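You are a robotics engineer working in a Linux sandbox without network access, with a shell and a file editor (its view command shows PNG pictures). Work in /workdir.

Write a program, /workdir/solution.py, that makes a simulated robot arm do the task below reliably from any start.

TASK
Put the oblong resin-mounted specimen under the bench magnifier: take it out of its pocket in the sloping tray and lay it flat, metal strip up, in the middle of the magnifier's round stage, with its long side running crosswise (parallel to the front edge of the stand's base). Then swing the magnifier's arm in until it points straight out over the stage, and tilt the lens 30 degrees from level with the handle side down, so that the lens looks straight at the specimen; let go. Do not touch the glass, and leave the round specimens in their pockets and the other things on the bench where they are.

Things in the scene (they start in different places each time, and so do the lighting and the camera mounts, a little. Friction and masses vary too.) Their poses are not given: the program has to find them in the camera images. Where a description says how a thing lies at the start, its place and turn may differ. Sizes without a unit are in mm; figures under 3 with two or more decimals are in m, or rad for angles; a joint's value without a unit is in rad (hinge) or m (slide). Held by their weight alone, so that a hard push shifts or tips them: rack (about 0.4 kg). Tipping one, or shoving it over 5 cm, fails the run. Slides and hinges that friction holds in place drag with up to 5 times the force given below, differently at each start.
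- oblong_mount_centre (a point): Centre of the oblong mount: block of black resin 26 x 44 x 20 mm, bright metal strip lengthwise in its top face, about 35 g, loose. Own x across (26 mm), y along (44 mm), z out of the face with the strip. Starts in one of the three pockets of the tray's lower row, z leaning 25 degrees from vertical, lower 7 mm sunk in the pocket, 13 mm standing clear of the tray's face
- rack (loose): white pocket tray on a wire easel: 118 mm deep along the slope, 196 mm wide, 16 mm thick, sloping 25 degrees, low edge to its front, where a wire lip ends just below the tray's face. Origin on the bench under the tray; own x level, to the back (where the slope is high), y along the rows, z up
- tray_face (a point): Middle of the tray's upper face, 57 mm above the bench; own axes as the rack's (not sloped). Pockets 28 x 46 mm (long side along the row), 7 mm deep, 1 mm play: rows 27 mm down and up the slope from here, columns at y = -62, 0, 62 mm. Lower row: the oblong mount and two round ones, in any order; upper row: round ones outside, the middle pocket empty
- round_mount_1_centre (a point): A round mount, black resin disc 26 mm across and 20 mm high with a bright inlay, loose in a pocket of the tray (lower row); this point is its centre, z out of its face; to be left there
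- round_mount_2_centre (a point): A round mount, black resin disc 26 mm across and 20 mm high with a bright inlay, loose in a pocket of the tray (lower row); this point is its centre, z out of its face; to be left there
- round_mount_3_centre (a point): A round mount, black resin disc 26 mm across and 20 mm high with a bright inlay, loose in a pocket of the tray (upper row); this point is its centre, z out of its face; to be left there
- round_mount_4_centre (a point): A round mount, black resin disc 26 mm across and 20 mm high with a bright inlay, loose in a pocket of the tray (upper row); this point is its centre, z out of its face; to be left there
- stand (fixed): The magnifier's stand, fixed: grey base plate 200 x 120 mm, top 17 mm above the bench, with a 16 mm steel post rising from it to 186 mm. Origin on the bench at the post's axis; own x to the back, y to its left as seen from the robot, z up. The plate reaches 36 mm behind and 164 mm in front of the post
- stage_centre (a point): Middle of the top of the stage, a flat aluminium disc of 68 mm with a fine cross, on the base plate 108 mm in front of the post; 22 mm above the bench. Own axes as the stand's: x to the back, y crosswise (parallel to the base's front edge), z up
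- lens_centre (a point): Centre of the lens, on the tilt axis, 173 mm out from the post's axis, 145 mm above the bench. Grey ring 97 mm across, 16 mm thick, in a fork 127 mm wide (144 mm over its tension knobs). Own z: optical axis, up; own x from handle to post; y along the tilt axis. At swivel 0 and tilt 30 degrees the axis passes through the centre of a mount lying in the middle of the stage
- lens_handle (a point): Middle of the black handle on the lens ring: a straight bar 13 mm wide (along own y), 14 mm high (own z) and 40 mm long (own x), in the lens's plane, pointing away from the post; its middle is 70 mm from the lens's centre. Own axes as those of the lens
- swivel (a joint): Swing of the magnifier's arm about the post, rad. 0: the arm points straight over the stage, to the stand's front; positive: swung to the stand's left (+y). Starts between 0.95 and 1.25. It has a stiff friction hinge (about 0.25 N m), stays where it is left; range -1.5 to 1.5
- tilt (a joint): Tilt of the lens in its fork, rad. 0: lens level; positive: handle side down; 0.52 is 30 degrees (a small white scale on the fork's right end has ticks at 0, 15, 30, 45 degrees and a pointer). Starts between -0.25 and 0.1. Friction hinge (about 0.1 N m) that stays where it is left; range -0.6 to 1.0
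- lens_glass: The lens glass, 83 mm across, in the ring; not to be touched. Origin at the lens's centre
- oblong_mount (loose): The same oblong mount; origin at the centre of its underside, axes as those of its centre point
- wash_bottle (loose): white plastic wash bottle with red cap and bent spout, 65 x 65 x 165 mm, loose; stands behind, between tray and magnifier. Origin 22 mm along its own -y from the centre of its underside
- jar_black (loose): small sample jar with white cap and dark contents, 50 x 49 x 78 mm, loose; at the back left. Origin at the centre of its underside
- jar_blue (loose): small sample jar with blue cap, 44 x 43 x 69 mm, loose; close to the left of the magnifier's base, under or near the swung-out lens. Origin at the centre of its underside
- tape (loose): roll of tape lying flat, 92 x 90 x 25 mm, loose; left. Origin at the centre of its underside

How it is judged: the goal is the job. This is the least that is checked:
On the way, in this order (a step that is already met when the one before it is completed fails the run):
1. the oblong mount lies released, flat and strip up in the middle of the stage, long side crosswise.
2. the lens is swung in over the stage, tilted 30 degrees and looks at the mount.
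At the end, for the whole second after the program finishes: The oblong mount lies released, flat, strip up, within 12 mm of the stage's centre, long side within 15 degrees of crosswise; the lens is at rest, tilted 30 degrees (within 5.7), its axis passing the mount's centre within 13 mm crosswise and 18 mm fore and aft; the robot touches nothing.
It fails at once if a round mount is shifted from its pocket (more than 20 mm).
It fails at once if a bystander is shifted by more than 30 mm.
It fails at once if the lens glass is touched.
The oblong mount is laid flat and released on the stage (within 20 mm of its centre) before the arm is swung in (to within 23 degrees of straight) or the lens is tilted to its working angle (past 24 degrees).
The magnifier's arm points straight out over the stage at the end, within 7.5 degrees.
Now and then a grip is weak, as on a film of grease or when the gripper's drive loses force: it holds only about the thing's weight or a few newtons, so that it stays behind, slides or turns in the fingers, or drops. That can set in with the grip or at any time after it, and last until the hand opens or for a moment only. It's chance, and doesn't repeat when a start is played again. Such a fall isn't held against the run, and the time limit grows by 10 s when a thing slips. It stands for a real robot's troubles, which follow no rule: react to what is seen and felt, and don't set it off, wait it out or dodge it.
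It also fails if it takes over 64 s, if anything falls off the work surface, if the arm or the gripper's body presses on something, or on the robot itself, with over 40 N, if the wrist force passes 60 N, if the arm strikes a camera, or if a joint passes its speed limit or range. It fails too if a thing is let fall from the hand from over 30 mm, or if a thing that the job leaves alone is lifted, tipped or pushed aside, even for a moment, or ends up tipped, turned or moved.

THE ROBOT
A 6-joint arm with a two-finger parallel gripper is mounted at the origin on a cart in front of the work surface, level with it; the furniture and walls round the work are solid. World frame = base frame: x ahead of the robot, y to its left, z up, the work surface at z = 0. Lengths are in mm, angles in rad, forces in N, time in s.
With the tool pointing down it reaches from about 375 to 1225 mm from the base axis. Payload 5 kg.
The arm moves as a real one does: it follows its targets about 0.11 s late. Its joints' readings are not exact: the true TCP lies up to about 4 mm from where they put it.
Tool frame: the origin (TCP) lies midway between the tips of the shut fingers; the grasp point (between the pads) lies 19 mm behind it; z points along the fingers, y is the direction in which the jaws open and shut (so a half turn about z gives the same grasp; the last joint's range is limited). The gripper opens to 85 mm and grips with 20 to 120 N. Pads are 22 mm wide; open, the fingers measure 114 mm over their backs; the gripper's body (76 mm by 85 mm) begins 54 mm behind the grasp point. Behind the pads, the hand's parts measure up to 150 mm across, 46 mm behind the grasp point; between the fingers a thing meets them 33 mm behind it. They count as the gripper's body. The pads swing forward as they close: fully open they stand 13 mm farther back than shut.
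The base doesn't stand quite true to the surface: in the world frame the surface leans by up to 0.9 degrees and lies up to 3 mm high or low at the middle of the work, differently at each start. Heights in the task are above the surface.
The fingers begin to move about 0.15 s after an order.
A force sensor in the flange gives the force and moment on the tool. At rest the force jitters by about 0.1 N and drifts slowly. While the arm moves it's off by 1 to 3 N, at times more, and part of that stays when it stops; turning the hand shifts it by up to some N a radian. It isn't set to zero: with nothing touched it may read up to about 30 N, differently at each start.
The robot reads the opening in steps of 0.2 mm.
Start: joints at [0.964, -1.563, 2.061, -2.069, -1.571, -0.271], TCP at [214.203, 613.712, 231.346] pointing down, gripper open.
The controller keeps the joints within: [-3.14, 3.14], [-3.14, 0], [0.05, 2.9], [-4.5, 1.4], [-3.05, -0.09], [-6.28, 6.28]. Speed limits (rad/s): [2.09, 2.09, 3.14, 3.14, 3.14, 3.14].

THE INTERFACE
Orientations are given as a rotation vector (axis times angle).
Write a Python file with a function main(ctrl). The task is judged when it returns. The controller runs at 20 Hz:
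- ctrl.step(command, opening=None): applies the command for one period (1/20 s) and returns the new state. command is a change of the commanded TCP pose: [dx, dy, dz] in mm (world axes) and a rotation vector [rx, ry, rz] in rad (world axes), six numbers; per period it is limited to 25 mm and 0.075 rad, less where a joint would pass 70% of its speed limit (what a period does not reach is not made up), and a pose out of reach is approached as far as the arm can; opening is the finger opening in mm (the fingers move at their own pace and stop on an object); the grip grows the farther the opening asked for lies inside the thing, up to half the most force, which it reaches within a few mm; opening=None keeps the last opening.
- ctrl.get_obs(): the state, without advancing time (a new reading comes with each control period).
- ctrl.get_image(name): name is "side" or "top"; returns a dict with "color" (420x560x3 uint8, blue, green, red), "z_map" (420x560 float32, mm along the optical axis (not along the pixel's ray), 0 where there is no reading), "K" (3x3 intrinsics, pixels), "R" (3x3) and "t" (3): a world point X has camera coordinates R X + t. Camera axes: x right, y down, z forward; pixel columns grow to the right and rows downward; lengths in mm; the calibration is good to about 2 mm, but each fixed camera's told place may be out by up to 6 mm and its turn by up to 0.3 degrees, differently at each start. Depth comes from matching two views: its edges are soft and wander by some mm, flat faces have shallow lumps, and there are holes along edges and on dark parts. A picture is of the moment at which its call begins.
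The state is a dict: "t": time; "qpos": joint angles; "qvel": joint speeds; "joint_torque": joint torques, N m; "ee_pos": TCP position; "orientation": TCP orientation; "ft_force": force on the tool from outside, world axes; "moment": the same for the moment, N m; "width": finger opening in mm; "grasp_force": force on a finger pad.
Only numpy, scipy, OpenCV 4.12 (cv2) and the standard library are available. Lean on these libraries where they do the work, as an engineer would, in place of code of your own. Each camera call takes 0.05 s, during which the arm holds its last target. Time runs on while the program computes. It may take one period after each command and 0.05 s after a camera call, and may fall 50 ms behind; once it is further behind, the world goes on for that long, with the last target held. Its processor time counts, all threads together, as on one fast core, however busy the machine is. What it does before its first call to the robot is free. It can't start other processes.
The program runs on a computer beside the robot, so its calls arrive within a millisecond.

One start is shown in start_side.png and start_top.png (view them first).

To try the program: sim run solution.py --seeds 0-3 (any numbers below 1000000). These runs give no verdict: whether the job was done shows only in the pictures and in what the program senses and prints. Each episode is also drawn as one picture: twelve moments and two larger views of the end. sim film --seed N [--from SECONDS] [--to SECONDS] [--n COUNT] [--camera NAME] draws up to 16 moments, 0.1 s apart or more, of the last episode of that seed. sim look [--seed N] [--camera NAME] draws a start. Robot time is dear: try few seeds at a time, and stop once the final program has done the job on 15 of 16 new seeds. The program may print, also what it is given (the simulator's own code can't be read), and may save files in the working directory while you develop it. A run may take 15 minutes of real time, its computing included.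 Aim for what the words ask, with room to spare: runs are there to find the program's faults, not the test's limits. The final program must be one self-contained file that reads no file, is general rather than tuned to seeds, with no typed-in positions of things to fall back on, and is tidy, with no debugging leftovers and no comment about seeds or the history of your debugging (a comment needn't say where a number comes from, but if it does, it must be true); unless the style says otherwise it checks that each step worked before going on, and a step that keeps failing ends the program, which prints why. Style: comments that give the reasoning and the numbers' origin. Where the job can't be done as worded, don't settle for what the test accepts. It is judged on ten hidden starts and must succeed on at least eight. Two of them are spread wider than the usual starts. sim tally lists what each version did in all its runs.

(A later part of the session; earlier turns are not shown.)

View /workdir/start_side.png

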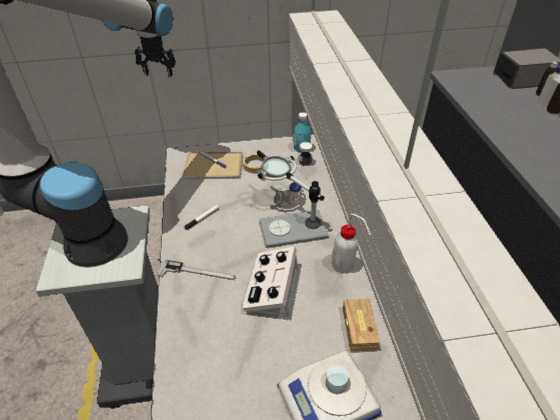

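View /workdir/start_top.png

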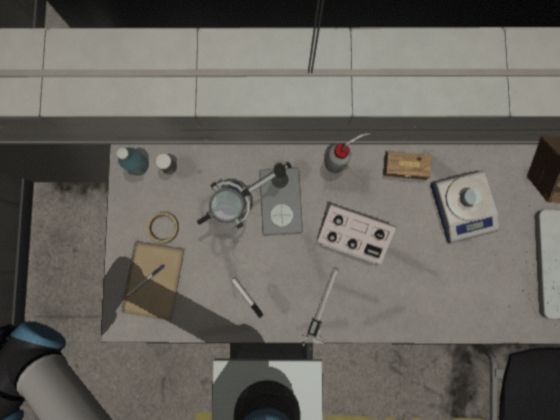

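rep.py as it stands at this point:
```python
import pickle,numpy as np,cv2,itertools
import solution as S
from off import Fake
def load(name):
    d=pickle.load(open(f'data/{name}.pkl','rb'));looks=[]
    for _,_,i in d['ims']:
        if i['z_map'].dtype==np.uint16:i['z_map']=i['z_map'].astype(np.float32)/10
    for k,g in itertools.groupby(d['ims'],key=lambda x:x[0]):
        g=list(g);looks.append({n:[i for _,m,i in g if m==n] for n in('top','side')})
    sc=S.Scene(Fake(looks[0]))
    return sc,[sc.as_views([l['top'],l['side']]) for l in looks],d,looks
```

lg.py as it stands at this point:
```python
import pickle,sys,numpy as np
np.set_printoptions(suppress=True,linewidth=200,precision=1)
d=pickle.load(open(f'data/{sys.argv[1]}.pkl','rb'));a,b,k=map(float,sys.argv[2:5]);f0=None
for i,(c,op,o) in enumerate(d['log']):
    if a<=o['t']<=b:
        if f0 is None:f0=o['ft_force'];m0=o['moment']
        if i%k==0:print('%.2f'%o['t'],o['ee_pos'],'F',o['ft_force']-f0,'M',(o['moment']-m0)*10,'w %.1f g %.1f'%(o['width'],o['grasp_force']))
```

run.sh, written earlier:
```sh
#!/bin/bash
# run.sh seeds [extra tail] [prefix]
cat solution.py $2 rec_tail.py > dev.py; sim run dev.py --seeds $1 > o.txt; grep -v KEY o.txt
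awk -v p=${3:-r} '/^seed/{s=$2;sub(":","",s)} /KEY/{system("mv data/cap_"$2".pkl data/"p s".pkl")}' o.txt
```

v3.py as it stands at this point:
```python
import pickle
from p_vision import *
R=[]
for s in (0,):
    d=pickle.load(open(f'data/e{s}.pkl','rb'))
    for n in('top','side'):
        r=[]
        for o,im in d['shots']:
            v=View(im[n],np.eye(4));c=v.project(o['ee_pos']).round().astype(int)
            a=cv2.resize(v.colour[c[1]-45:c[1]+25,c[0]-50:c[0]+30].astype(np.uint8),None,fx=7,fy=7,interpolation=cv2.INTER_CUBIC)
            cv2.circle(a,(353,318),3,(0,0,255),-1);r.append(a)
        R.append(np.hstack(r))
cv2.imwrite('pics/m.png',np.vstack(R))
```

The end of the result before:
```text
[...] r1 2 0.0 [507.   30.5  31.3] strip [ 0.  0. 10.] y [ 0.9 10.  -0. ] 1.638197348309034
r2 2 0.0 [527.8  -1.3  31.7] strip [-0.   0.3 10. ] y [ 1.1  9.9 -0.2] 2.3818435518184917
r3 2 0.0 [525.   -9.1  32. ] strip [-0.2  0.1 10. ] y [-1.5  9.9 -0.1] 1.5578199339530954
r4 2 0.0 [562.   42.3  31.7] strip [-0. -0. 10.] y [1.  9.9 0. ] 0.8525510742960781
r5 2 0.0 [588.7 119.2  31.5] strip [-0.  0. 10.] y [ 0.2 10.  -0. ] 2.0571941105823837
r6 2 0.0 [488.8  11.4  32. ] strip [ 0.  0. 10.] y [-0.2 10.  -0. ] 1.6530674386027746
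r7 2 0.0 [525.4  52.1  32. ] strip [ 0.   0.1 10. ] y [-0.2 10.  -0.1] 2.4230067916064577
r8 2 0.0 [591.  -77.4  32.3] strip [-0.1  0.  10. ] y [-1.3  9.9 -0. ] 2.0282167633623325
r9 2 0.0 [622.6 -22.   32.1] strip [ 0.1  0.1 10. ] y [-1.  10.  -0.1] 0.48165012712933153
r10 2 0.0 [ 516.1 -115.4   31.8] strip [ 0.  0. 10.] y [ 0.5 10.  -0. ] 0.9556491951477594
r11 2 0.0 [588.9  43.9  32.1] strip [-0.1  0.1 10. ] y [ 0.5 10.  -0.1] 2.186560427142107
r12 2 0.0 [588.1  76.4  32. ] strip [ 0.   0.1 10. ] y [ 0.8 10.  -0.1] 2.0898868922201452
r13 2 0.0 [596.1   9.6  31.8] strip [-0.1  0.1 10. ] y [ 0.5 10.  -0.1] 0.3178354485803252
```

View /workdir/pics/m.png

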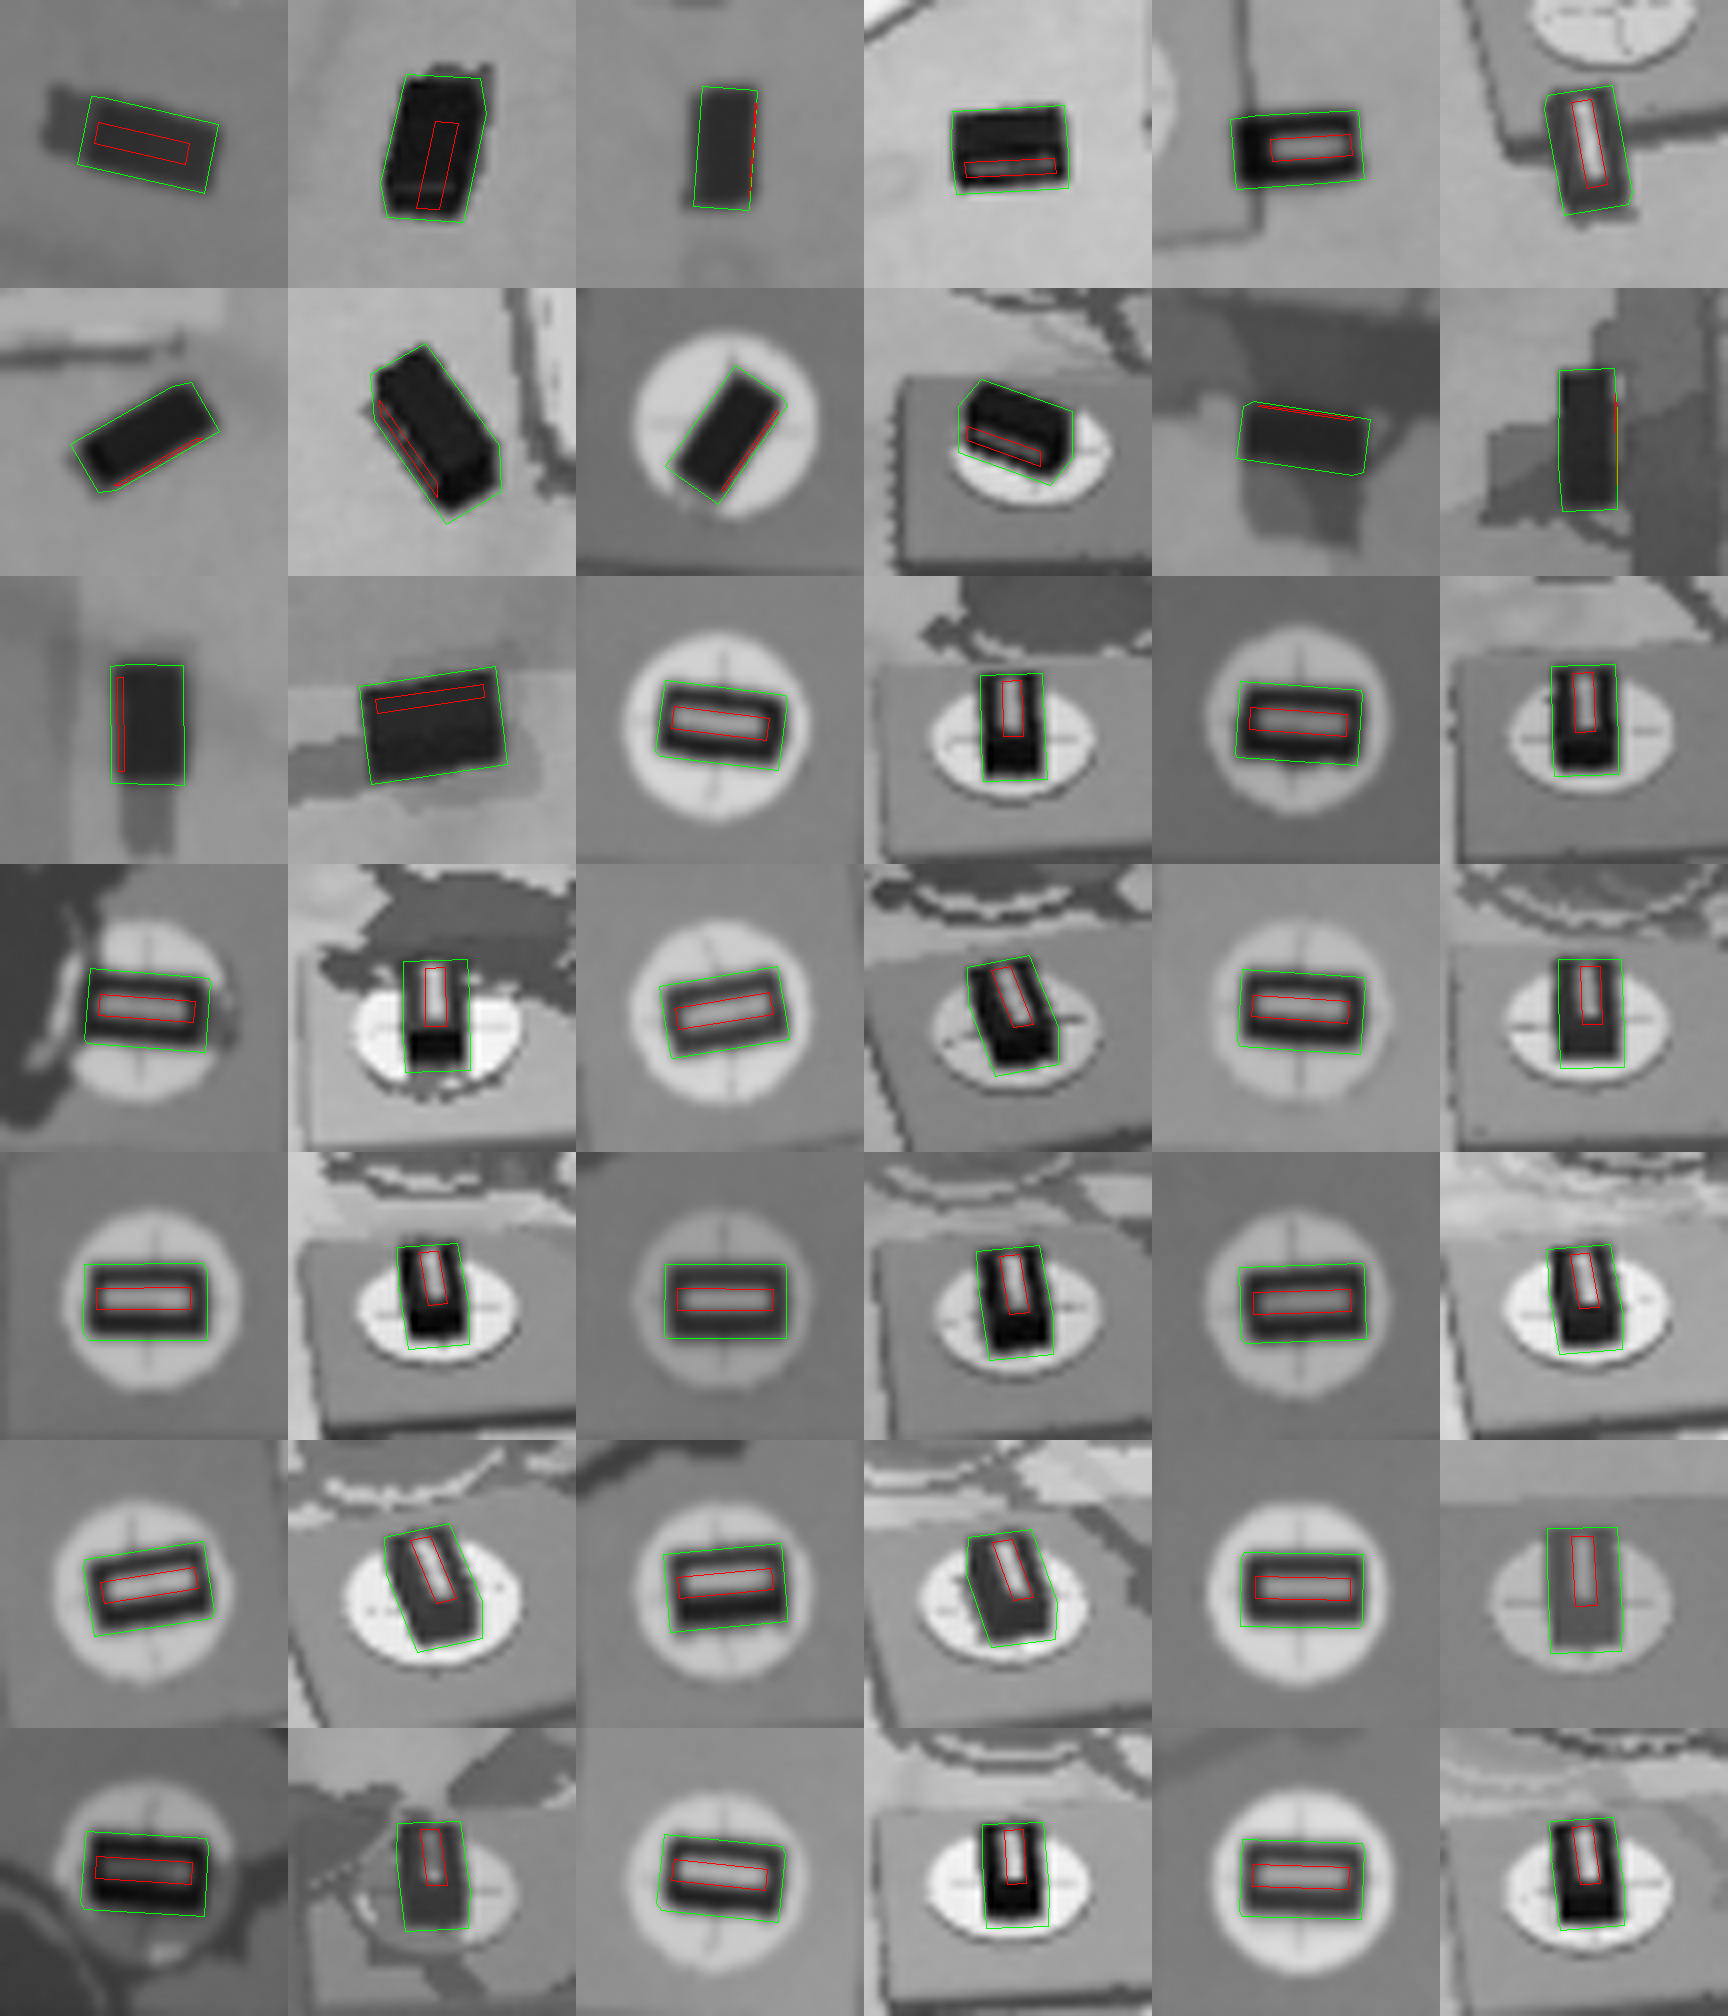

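```bash
cd /workdir; cat > l_tail.py <<'E'


_fingers=Arm.fingers; _once=[1]
def fingers(self,opening):
    if opening==9 and _once: _once.pop(); opening=14.5
    _fingers(self,opening)
Arm.fingers=fingers
E
./run.sh 10,28 2>&1 | tail -20 ; ./run.sh 29 l_tail.py l
cat > t10.py <<'E'
from rep import *
import sys
np.set_printoptions(suppress=True,linewidth=200,precision=2)
for n in sys.argv[1:]:
    sc,V,d,L=load(n);c=np.mean([m.mean(0) for m in sc.mount_corners[1:]],0)
    r=[S.fit_outlines(lambda p:[S.Body(v[0],S.apply(S.pose(c+(*p[:2],0),(0,0,p[2])),m-c),1) for m in sc.mount_corners[1:]],(0,0,0),'') for v in (V[0],V[-1])]
    print(n,'tray moved',(r[1]-r[0])*(1,1,57.3))
E
python3 t10.py r10 r28 l29 r4 r7; python3 lg.py r28 7 9.3 2
```

```text
seed 10: ran (30.89 s, 0.69 s of it while the program computed)
  peaks (forces smoothed over 0.04 s; joint_speed as a share of its limit): {'wrist_N': 18.85, 'joint_speed': 0.58}
  printed:
    17.7 s: mount 1.0 mm from the stage's centre, 0 deg from crosswise, strip 0 deg from up
    29.2 s: swivel 0.4 deg, tilt 27.4 deg
    Done.
seed 28: ran (31.09 s, 0.94 s of it while the program computed)
  peaks (forces smoothed over 0.04 s; joint_speed as a share of its limit): {'wrist_N': 16.22, 'joint_speed': 0.52}
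  printed:
    18.8 s: mount 2.9 mm from the stage's centre, 0 deg from crosswise, strip 0 deg from up
    29.4 s: swivel 0.4 deg, tilt 30.7 deg
    Done.
seed 10 drawn, picture: /workdir/pics/film_57_10.png
seed 28 drawn, picture: /workdir/pics/film_57_28.png
2 run
seed 29: ran (39.35 s, 0.65 s of it while the program computed)
  peaks (forces smoothed over 0.04 s; joint_speed as a share of its limit): {'wrist_N': 11.39, 'joint_speed': 0.59}
  printed:
    18.2 s: mount 2.6 mm from the stage's centre, 1 deg from crosswise, strip 1 deg from up
    28.6 s: swivel 0.4 deg, tilt -6.3 deg
    37.6 s: swivel 0.1 deg, tilt 29.5 deg
    Done.
seed 29 drawn, picture: /workdir/pics/film_58_29.png
1 run
r10 tray moved [ 0.43 -0.05  0.28]
r28 tray moved [ 0.55 -0.26  0.23]
l29 tray moved [-0.19  0.46  0.53]
r4 tray moved [ 0.8  -0.34  0.01]
r7 tray moved [-0.39  1.13 -0.33]
7.09 [ 470.5 -395.3   52.9] F [ 0.1 -0.4  0.3] M [ 0.1  0.1 -0.1] w 40.0 g 0.0
7.19 [ 471.  -395.3   51.8] F [-0.3 -0.1  0.9] M [ 0.2 -0.1  0.1] w 40.0 g 0.0
7.29 [ 471.5 -395.3   50.8] F [-0.1 -0.5  0.5] M [ 0.2 -0.  -0. ] w 40.0 g 0.0
7.39 [ 472.  -395.3   49.7] F [-0.6 -0.4 -0. ] M [ 0.1 -0.2  0.1] w 40.0 g 0.0
7.49 [ 472.4 -395.2   48.8] F [-0.6 -0.1 -0.3] M [-0.  -0.2  0.1] w 40.0 g 0.0
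7.59 [ 472.7 -395.2   48.1] F [-0.8 -0.5  0.2] M [ 0.2 -0.2  0.2] w 40.0 g 0.0
7.69 [ 473.  -395.2   47.6] F [-0.9 -0.6  0.4] M [ 0.2 -0.2  0.2] w 40.0 g 0.0
7.79 [ 473.3 -395.3   47.2] F [-2.4  1.3  6.9] M [ 3.6 -2.6  1.9] w 40.0 g 3.6
7.89 [ 473.4 -395.5   47.3] F [ 0.1 -0.2  1.7] M [-0.6 -2.8 -0.1] w 40.0 g 0.6
7.99 [ 473.  -395.3   47.7] F [-0.3 -0.3  0. ] M [-0.  -0.1  0.1] w 40.0 g 0.0
8.09 [ 472.6 -395.3   48.7] F [-0.7  0.2  0. ] M [-0.1 -0.3  0.2] w 40.0 g 0.0
8.19 [ 472.3 -395.4   49.3] F [-0.8  0.2 -0.4] M [-0.2 -0.2  0.1] w 40.0 g 0.0
8.29 [ 472.2 -395.4   49.4] F [-0.5  0.  -0.4] M [-0.3 -0.1  0.1] w 34.2 g 0.0
8.39 [ 472.3 -395.5   49.6] F [-1.   0.5 -0.3] M [-0.4  0.6 -0. ] w 24.2 g 61.6
8.49 [ 472.3 -395.5   49.5] F [-0.8  0.1  1.1] M [-0.5 -0.4 -0.1] w 24.2 g 61.8
8.59 [ 472.3 -395.5   49.5] F [-0.7  0.1  0.7] M [-0.5 -0.4 -0.1] w 24.2 g 61.7
8.69 [ 472.  -395.3   49.7] F [-0.2  0.1 -1.3] M [-0.1  0.5  0. ] w 24.2 g 61.6
8.79 [ 471.1 -395.3   51.5] F [-0.5 -0.1 -1.3] M [-0.1  0.3  0.1] w 24.2 g 61.6
8.89 [ 469.6 -395.4   54.7] F [-0.3 -0.6 -0.9] M [ 0.1  0.4 -0. ] w 24.2 g 61.6
8.99 [ 468.  -395.5   58.3] F [ 0.4 -0.2 -1. ] M [-0.1  0.5 -0. ] w 24.2 g 61.6
9.09 [ 466.3 -395.6   61.8] F [ 0.1 -0.2 -0.4] M [-0.1  0.4  0. ] w 24.2 g 61.6
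9.19 [ 465.1 -395.7   64.5] F [-0.3 -0.6 -0.8] M [0.1 0.5 0. ] w 24.2 g 61.6
9.29 [ 464.5 -395.7   65.5] F [-0.4 -0.7 -1.1] M [-0.   0.3  0.1] w 24.2 g 61.6
```

```bash
cd /workdir; sim run solution.py --seeds 100-107
```

```text
seed 100: ran (30.82 s, 0.78 s of it while the program computed)
  peaks (forces smoothed over 0.04 s; joint_speed as a share of its limit): {'wrist_N': 10.8, 'joint_speed': 0.59}
  printed:
    18.3 s: mount 1.7 mm from the stage's centre, 1 deg from crosswise, strip 1 deg from up
    29.1 s: swivel 0.2 deg, tilt 30.1 deg
    Done.
seed 101: ran (29.03 s, 0.63 s of it while the program computed)
  peaks (forces smoothed over 0.04 s; joint_speed as a share of its limit): {'wrist_N': 12.19, 'joint_speed': 0.6}
  printed:
    16.4 s: mount 0.4 mm from the stage's centre, 1 deg from crosswise, strip 0 deg from up
    27.3 s: swivel 0.3 deg, tilt 29.5 deg
    Done.
seed 102: ran (30.68 s, 0.63 s of it while the program computed)
  peaks (forces smoothed over 0.04 s; joint_speed as a share of its limit): {'wrist_N': 9.46, 'joint_speed': 0.61}
  printed:
    18.1 s: mount 3.0 mm from the stage's centre, 0 deg from crosswise, strip 1 deg from up
    29.0 s: swivel 0.3 deg, tilt 30.8 deg
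    Done.
seed 103: ran (29.82 s, 0.72 s of it while the program computed)
  peaks (forces smoothed over 0.04 s; joint_speed as a share of its limit): {'wrist_N': 9.56, 'joint_speed': 0.6}
  printed:
    17.6 s: mount 3.0 mm from the stage's centre, 1 deg from crosswise, strip 1 deg from up
    28.1 s: swivel 0.1 deg, tilt 30.9 deg
    Done.
seed 104: ran (39.24 s, 0.89 s of it while the program computed)
  peaks (forces smoothed over 0.04 s; joint_speed as a share of its limit): {'wrist_N': 18.55, 'joint_speed': 0.55}
  printed:
    10.0 s: the mount is not in the hand
    12.0 s: mount 361.5 mm from the stage's centre, 26 deg from crosswise, strip 25 deg from up
    26.9 s: mount 0.3 mm from the stage's centre, 1 deg from crosswise, strip 1 deg from up
    37.5 s: swivel 0.0 deg, tilt 29.0 deg
    Done.
seed 105: ran (30.32 s, 0.72 s of it while the program computed)
  peaks (forces smoothed over 0.04 s; joint_speed as a share of its limit): {'wrist_N': 12.33, 'joint_speed': 0.54}
  printed:
    18.1 s: mount 1.3 mm from the stage's centre, 1 deg from crosswise, strip 0 deg from up
    28.6 s: swivel 0.2 deg, tilt 30.8 deg
    Done.
seed 106: ran (30.87 s, 0.68 s of it while the program computed)
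  peaks (forces smoothed over 0.04 s; joint_speed as a share of its limit): {'wrist_N': 14.5, 'joint_speed': 0.6}
  printed:
    18.7 s: mount 1.0 mm from the stage's centre, 0 deg from crosswise, strip 1 deg from up
    29.2 s: swivel 0.2 deg, tilt 31.5 deg
    Done.
seed 107: ran (31.04 s, 0.64 s of it while the program computed)
  peaks (forces smoothed over 0.04 s; joint_speed as a share of its limit): {'wrist_N': 13.9, 'joint_speed': 0.54}
  printed:
    18.2 s: mount 1.5 mm from the stage's centre, 1 deg from crosswise, strip 0 deg from up
    29.3 s: swivel -0.1 deg, tilt 31.7 deg
    Done.
seed 100 drawn, picture: /workdir/pics/film_66_100.png
seed 101 drawn, picture: /workdir/pics/film_66_101.png
seed 102 drawn, picture: /workdir/pics/film_66_102.png
seed 103 drawn, picture: /workdir/pics/film_66_103.png
seed 104 drawn, picture: /workdir/pics/film_66_104.png
seed 105 drawn, picture: /workdir/pics/film_66_105.png
seed 106 drawn, picture: /workdir/pics/film_66_106.png
seed 107 drawn, picture: /workdir/pics/film_66_107.png
8 run
```

```bash
cd /workdir; sim run solution.py --seeds 108-115
```

View /workdir/pics/film_66_104.png

```text
seed 108: ran (30.35 s, 0.7 s of it while the program computed)
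  peaks (forces smoothed over 0.04 s; joint_speed as a share of its limit): {'wrist_N': 14.55, 'joint_speed': 0.61}
  printed:
    17.8 s: mount 2.2 mm from the stage's centre, 1 deg from crosswise, strip 0 deg from up
    28.6 s: swivel 0.0 deg, tilt 30.6 deg
    Done.
seed 109: ran (31.85 s, 0.75 s of it while the program computed)
  peaks (forces smoothed over 0.04 s; joint_speed as a share of its limit): {'wrist_N': 11.23, 'joint_speed': 0.62}
  printed:
    19.2 s: mount 1.9 mm from the stage's centre, 1 deg from crosswise, strip 1 deg from up
    30.1 s: swivel -0.0 deg, tilt 30.0 deg
    Done.
seed 110: ran (38.43 s, 0.78 s of it while the program computed)
  peaks (forces smoothed over 0.04 s; joint_speed as a share of its limit): {'wrist_N': 15.69, 'joint_speed': 0.6}
  printed:
    17.5 s: mount 1.4 mm from the stage's centre, 1 deg from crosswise, strip 0 deg from up
    28.7 s: swivel 0.1 deg, tilt 25.8 deg
    36.7 s: swivel -0.0 deg, tilt 29.5 deg
    Done.
seed 111: ran (29.13 s, 0.78 s of it while the program computed)
  peaks (forces smoothed over 0.04 s; joint_speed as a share of its limit): {'wrist_N': 15.12, 'joint_speed': 0.59}
  printed:
    16.9 s: mount 1.0 mm from the stage's centre, 0 deg from crosswise, strip 1 deg from up
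    27.4 s: swivel 0.1 deg, tilt 30.5 deg
    Done.
seed 112: ran (30.24 s, 0.74 s of it while the program computed)
  peaks (forces smoothed over 0.04 s; joint_speed as a share of its limit): {'wrist_N': 9.98, 'joint_speed': 0.58}
  printed:
    18.0 s: mount 3.9 mm from the stage's centre, 1 deg from crosswise, strip 1 deg from up
    28.5 s: swivel 0.2 deg, tilt 30.3 deg
    Done.
seed 113: ran (30.28 s, 0.63 s of it while the program computed)
  peaks (forces smoothed over 0.04 s; joint_speed as a share of its limit): {'wrist_N': 15.82, 'joint_speed': 0.59}
  printed:
    17.7 s: mount 1.8 mm from the stage's centre, 1 deg from crosswise, strip 1 deg from up
    28.6 s: swivel -0.0 deg, tilt 30.3 deg
    Done.
seed 114: ran (32.17 s, 0.78 s of it while the program computed)
  peaks (forces smoothed over 0.04 s; joint_speed as a share of its limit): {'wrist_N': 11.58, 'joint_speed': 0.59}
  printed:
    18.9 s: mount 1.9 mm from the stage's centre, 1 deg from crosswise, strip 0 deg from up
    30.5 s: swivel 0.0 deg, tilt 30.3 deg
    Done.
seed 115: ran (31.4 s, 0.65 s of it while the program computed)
  peaks (forces smoothed over 0.04 s; joint_speed as a share of its limit): {'wrist_N': 13.38, 'joint_speed': 0.6}
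  printed:
    18.1 s: mount 2.1 mm from the stage's centre, 1 deg from crosswise, strip 1 deg from up
    29.7 s: swivel -0.1 deg, tilt 30.2 deg
    Done.
seed 108 drawn, picture: /workdir/pics/film_74_108.png
seed 109 drawn, picture: /workdir/pics/film_74_109.png
seed 110 drawn, picture: /workdir/pics/film_74_110.png
seed 111 drawn, picture: /workdir/pics/film_74_111.png
seed 112 drawn, picture: /workdir/pics/film_74_112.png
seed 113 drawn, picture: /workdir/pics/film_74_113.png
seed 114 drawn, picture: /workdir/pics/film_74_114.png
seed 115 drawn, picture: /workdir/pics/film_74_115.png
8 run
```

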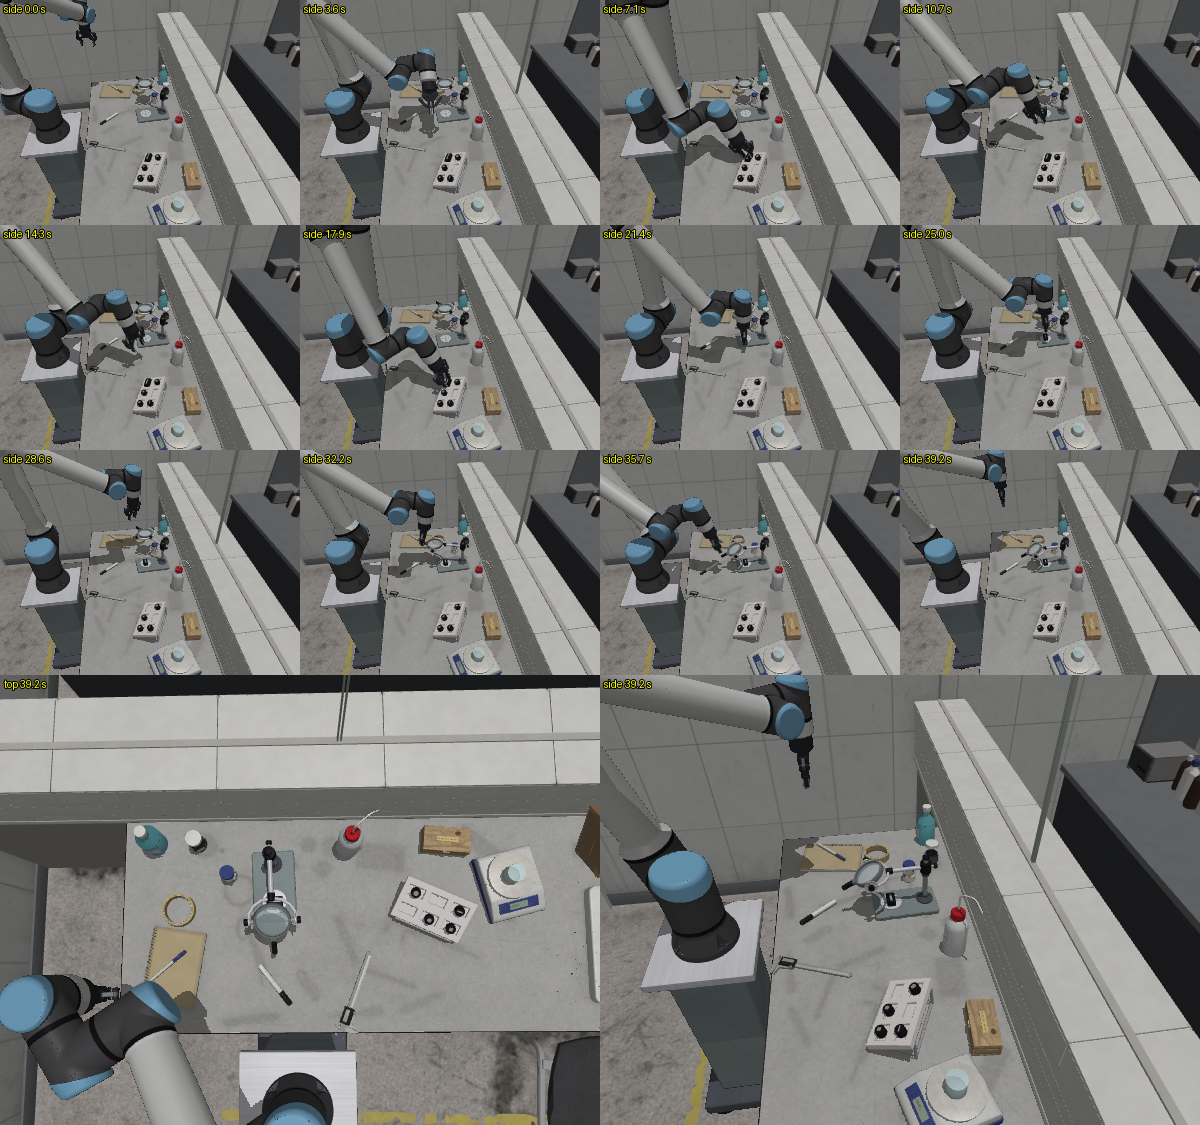

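```bash
cd /workdir; python3 - <<'E'
import cv2,glob,numpy as np
T=[]
for s in range(100,116):
    im=cv2.imread(glob.glob(f'pics/film_*_{s}.png')[0])
    t=np.hstack([im[820:1010,190:490],im[840:1030,810:1010]]);cv2.putText(t,str(s),(4,16),0,.6,(0,255,255),2);T.append(t)
cv2.imwrite('pics/m.png',cv2.resize(np.vstack([np.hstack(T[i:i+3]+[T[0]*0]*(3-len(T[i:i+3]))) for i in range(0,16,3)]),None,fx=1.33,fy=1.33,interpolation=cv2.INTER_CUBIC))
E
sim tally solution.py | tail -25; grep -n "DBG\|seed\|open(" solution.py; python3 - <<'E'
import re
s=open('/workdir/solution.py').read()
for n in set(re.findall(r'^(?:def |class )?([A-Za-z_]\w+)',s,re.M)):
    if len(re.findall(r'\b'+n+r'\b',s))==1 and re.search(r'^(def '+n+'|'+n+r'\b.*=)',s,re.M):print('unused',n)
E
```

View /workdir/pics/m.png

```text
versions 1-3: 18 runs
version 4, e1.py: 2 runs, on seeds 0-1; peak wrist force 60 N, highest fall 0 mm, largest shift of a thing to be left alone 0 mm
version 5, e2.py: 6 runs, on seeds 1-6; peak wrist force 21 N, highest fall 0 mm, largest shift of a thing to be left alone 0 mm
version 6, dev.py: 2 runs, on seeds 0-1; peak wrist force 62 N, highest fall 0 mm, largest shift of a thing to be left alone 0 mm
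version 7, dev.py: 6 runs, on seeds 1-6; peak wrist force 24 N, highest fall 0 mm, largest shift of a thing to be left alone 1 mm
version 8, dev.py: 8 runs, on seeds 7-14; peak wrist force 19 N, highest fall 0 mm, largest shift of a thing to be left alone 2 mm
version 9, dev.py: 4 runs, on seeds 20-23; peak wrist force 15 N, highest fall 9 mm, largest shift of a thing to be left alone 6 mm
version 10, dev.py: 4 runs, on seeds 20-21,24-25; peak wrist force 20 N, highest fall 10 mm, largest shift of a thing to be left alone 4 mm
version 11, dev.py: 2 runs, on seeds 25-26; peak wrist force 20 N, highest fall 11 mm, largest shift of a thing to be left alone 1 mm
version 12, dev.py: 3 runs, on seeds 25,27-28; peak wrist force 36 N, highest fall 10 mm, largest shift of a thing to be left alone 2 mm
version 13, dev.py: 2 runs, on seeds 10,28; peak wrist force 19 N, highest fall 0 mm, largest shift of a thing to be left alone 1 mm
version 14, dev.py: 1 runs, on seeds 29; peak wrist force 11 N, highest fall 0 mm, largest shift of a thing to be left alone 2 mm
version 15, solution.py as it stands: 16 runs, on seeds 100-115; peak wrist force 19 N, highest fall 1 mm, largest shift of a thing to be left alone 4 mm
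unused main
```

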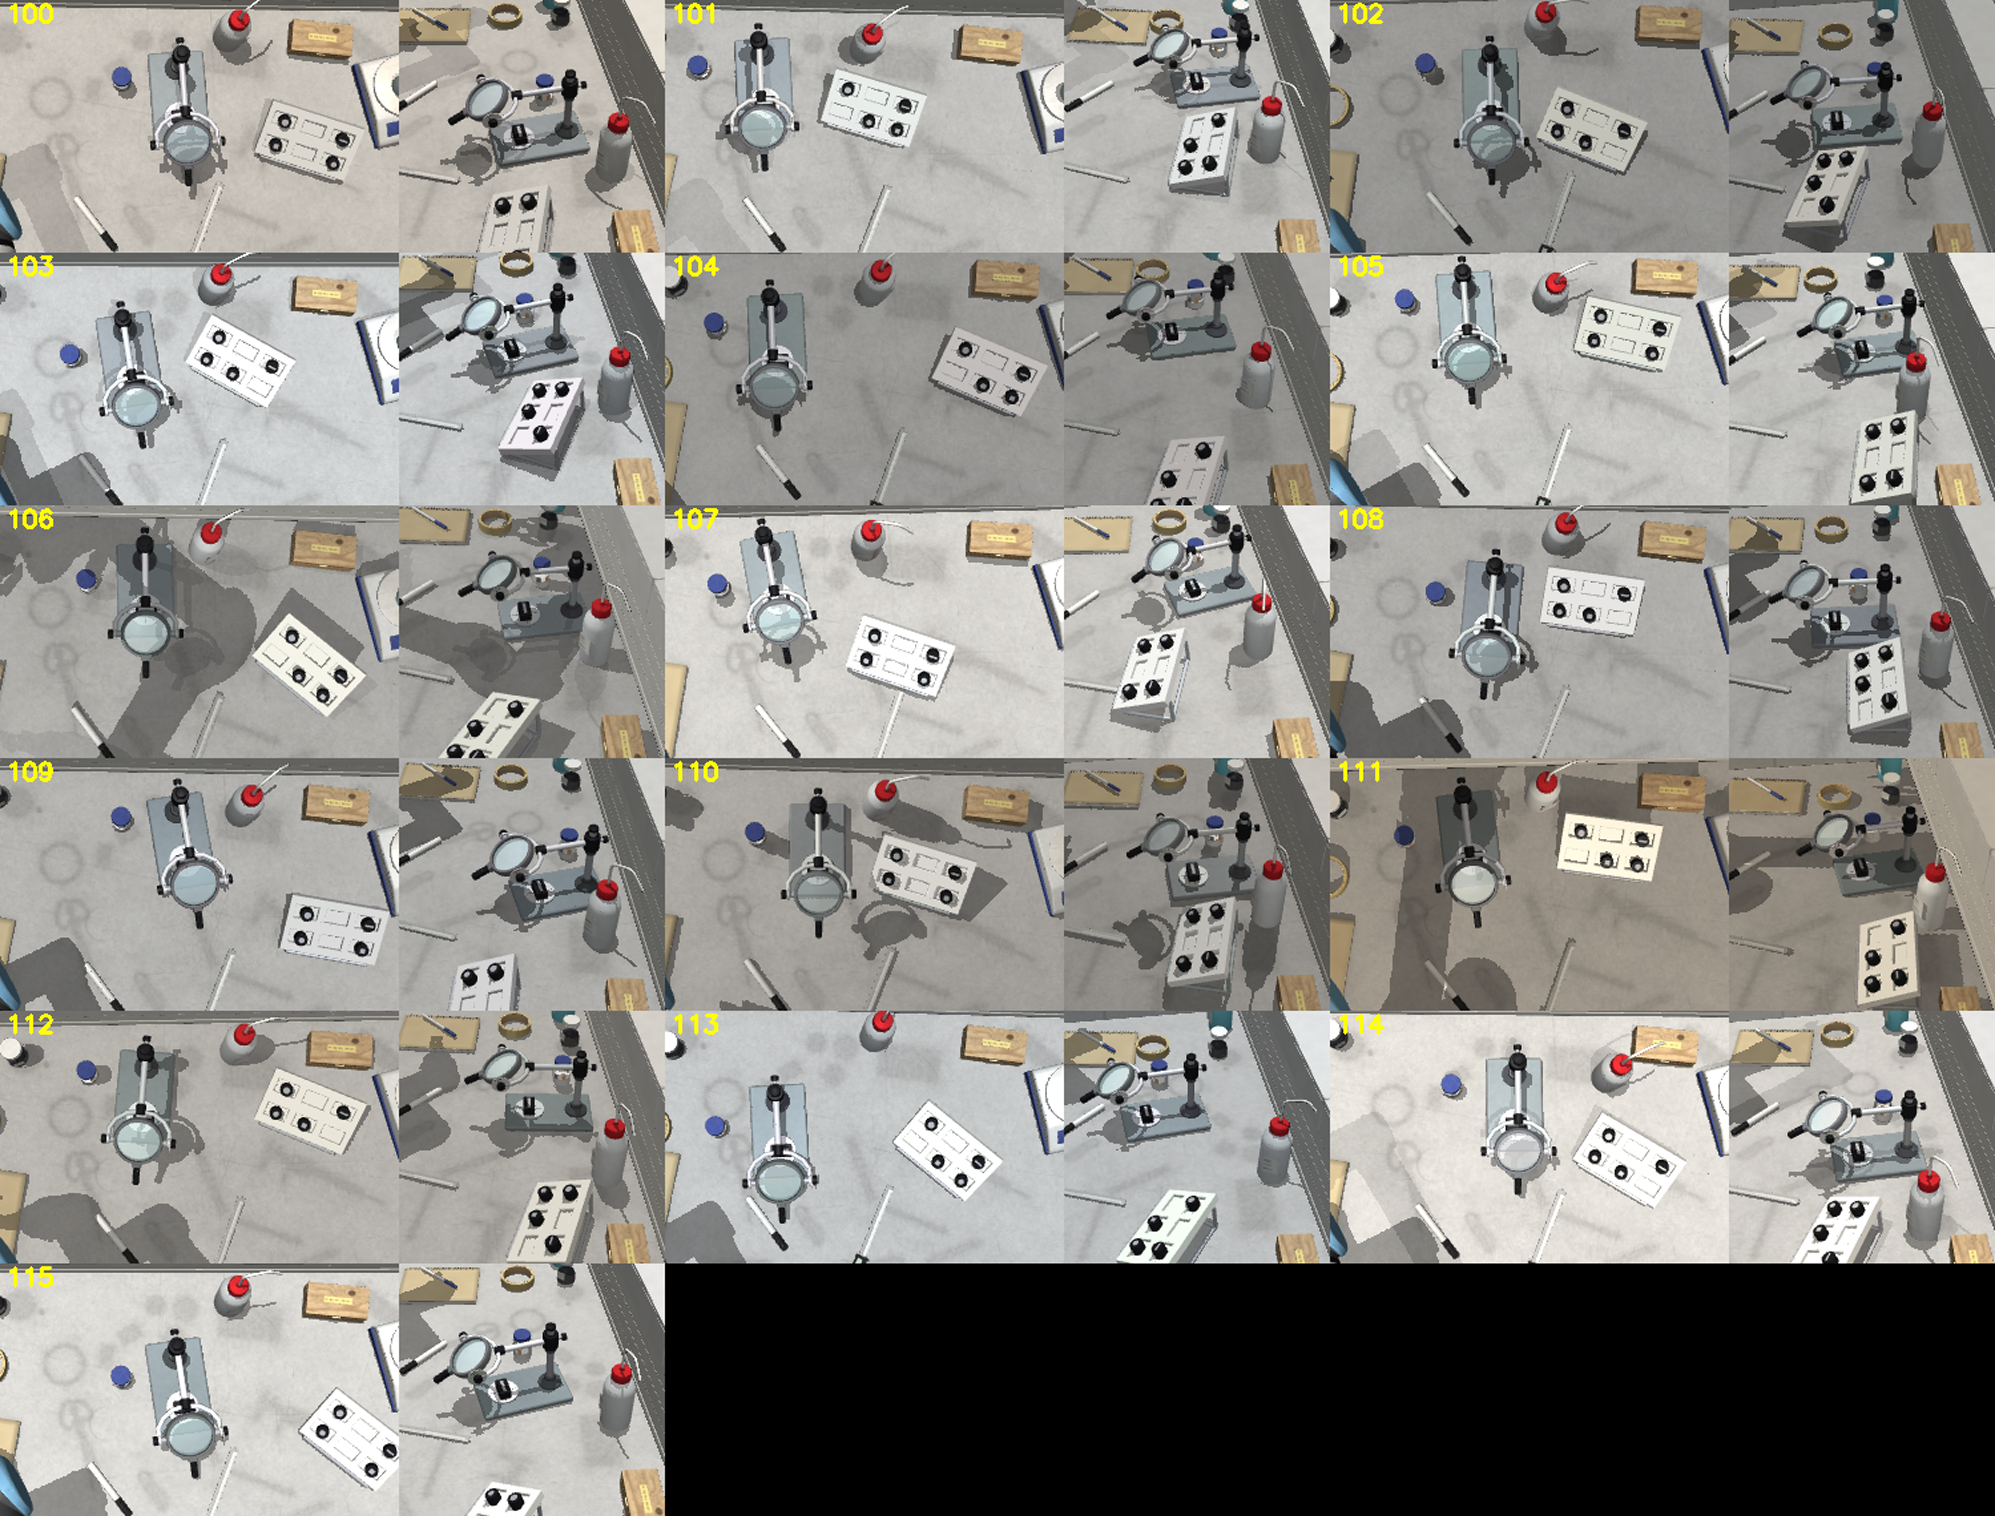

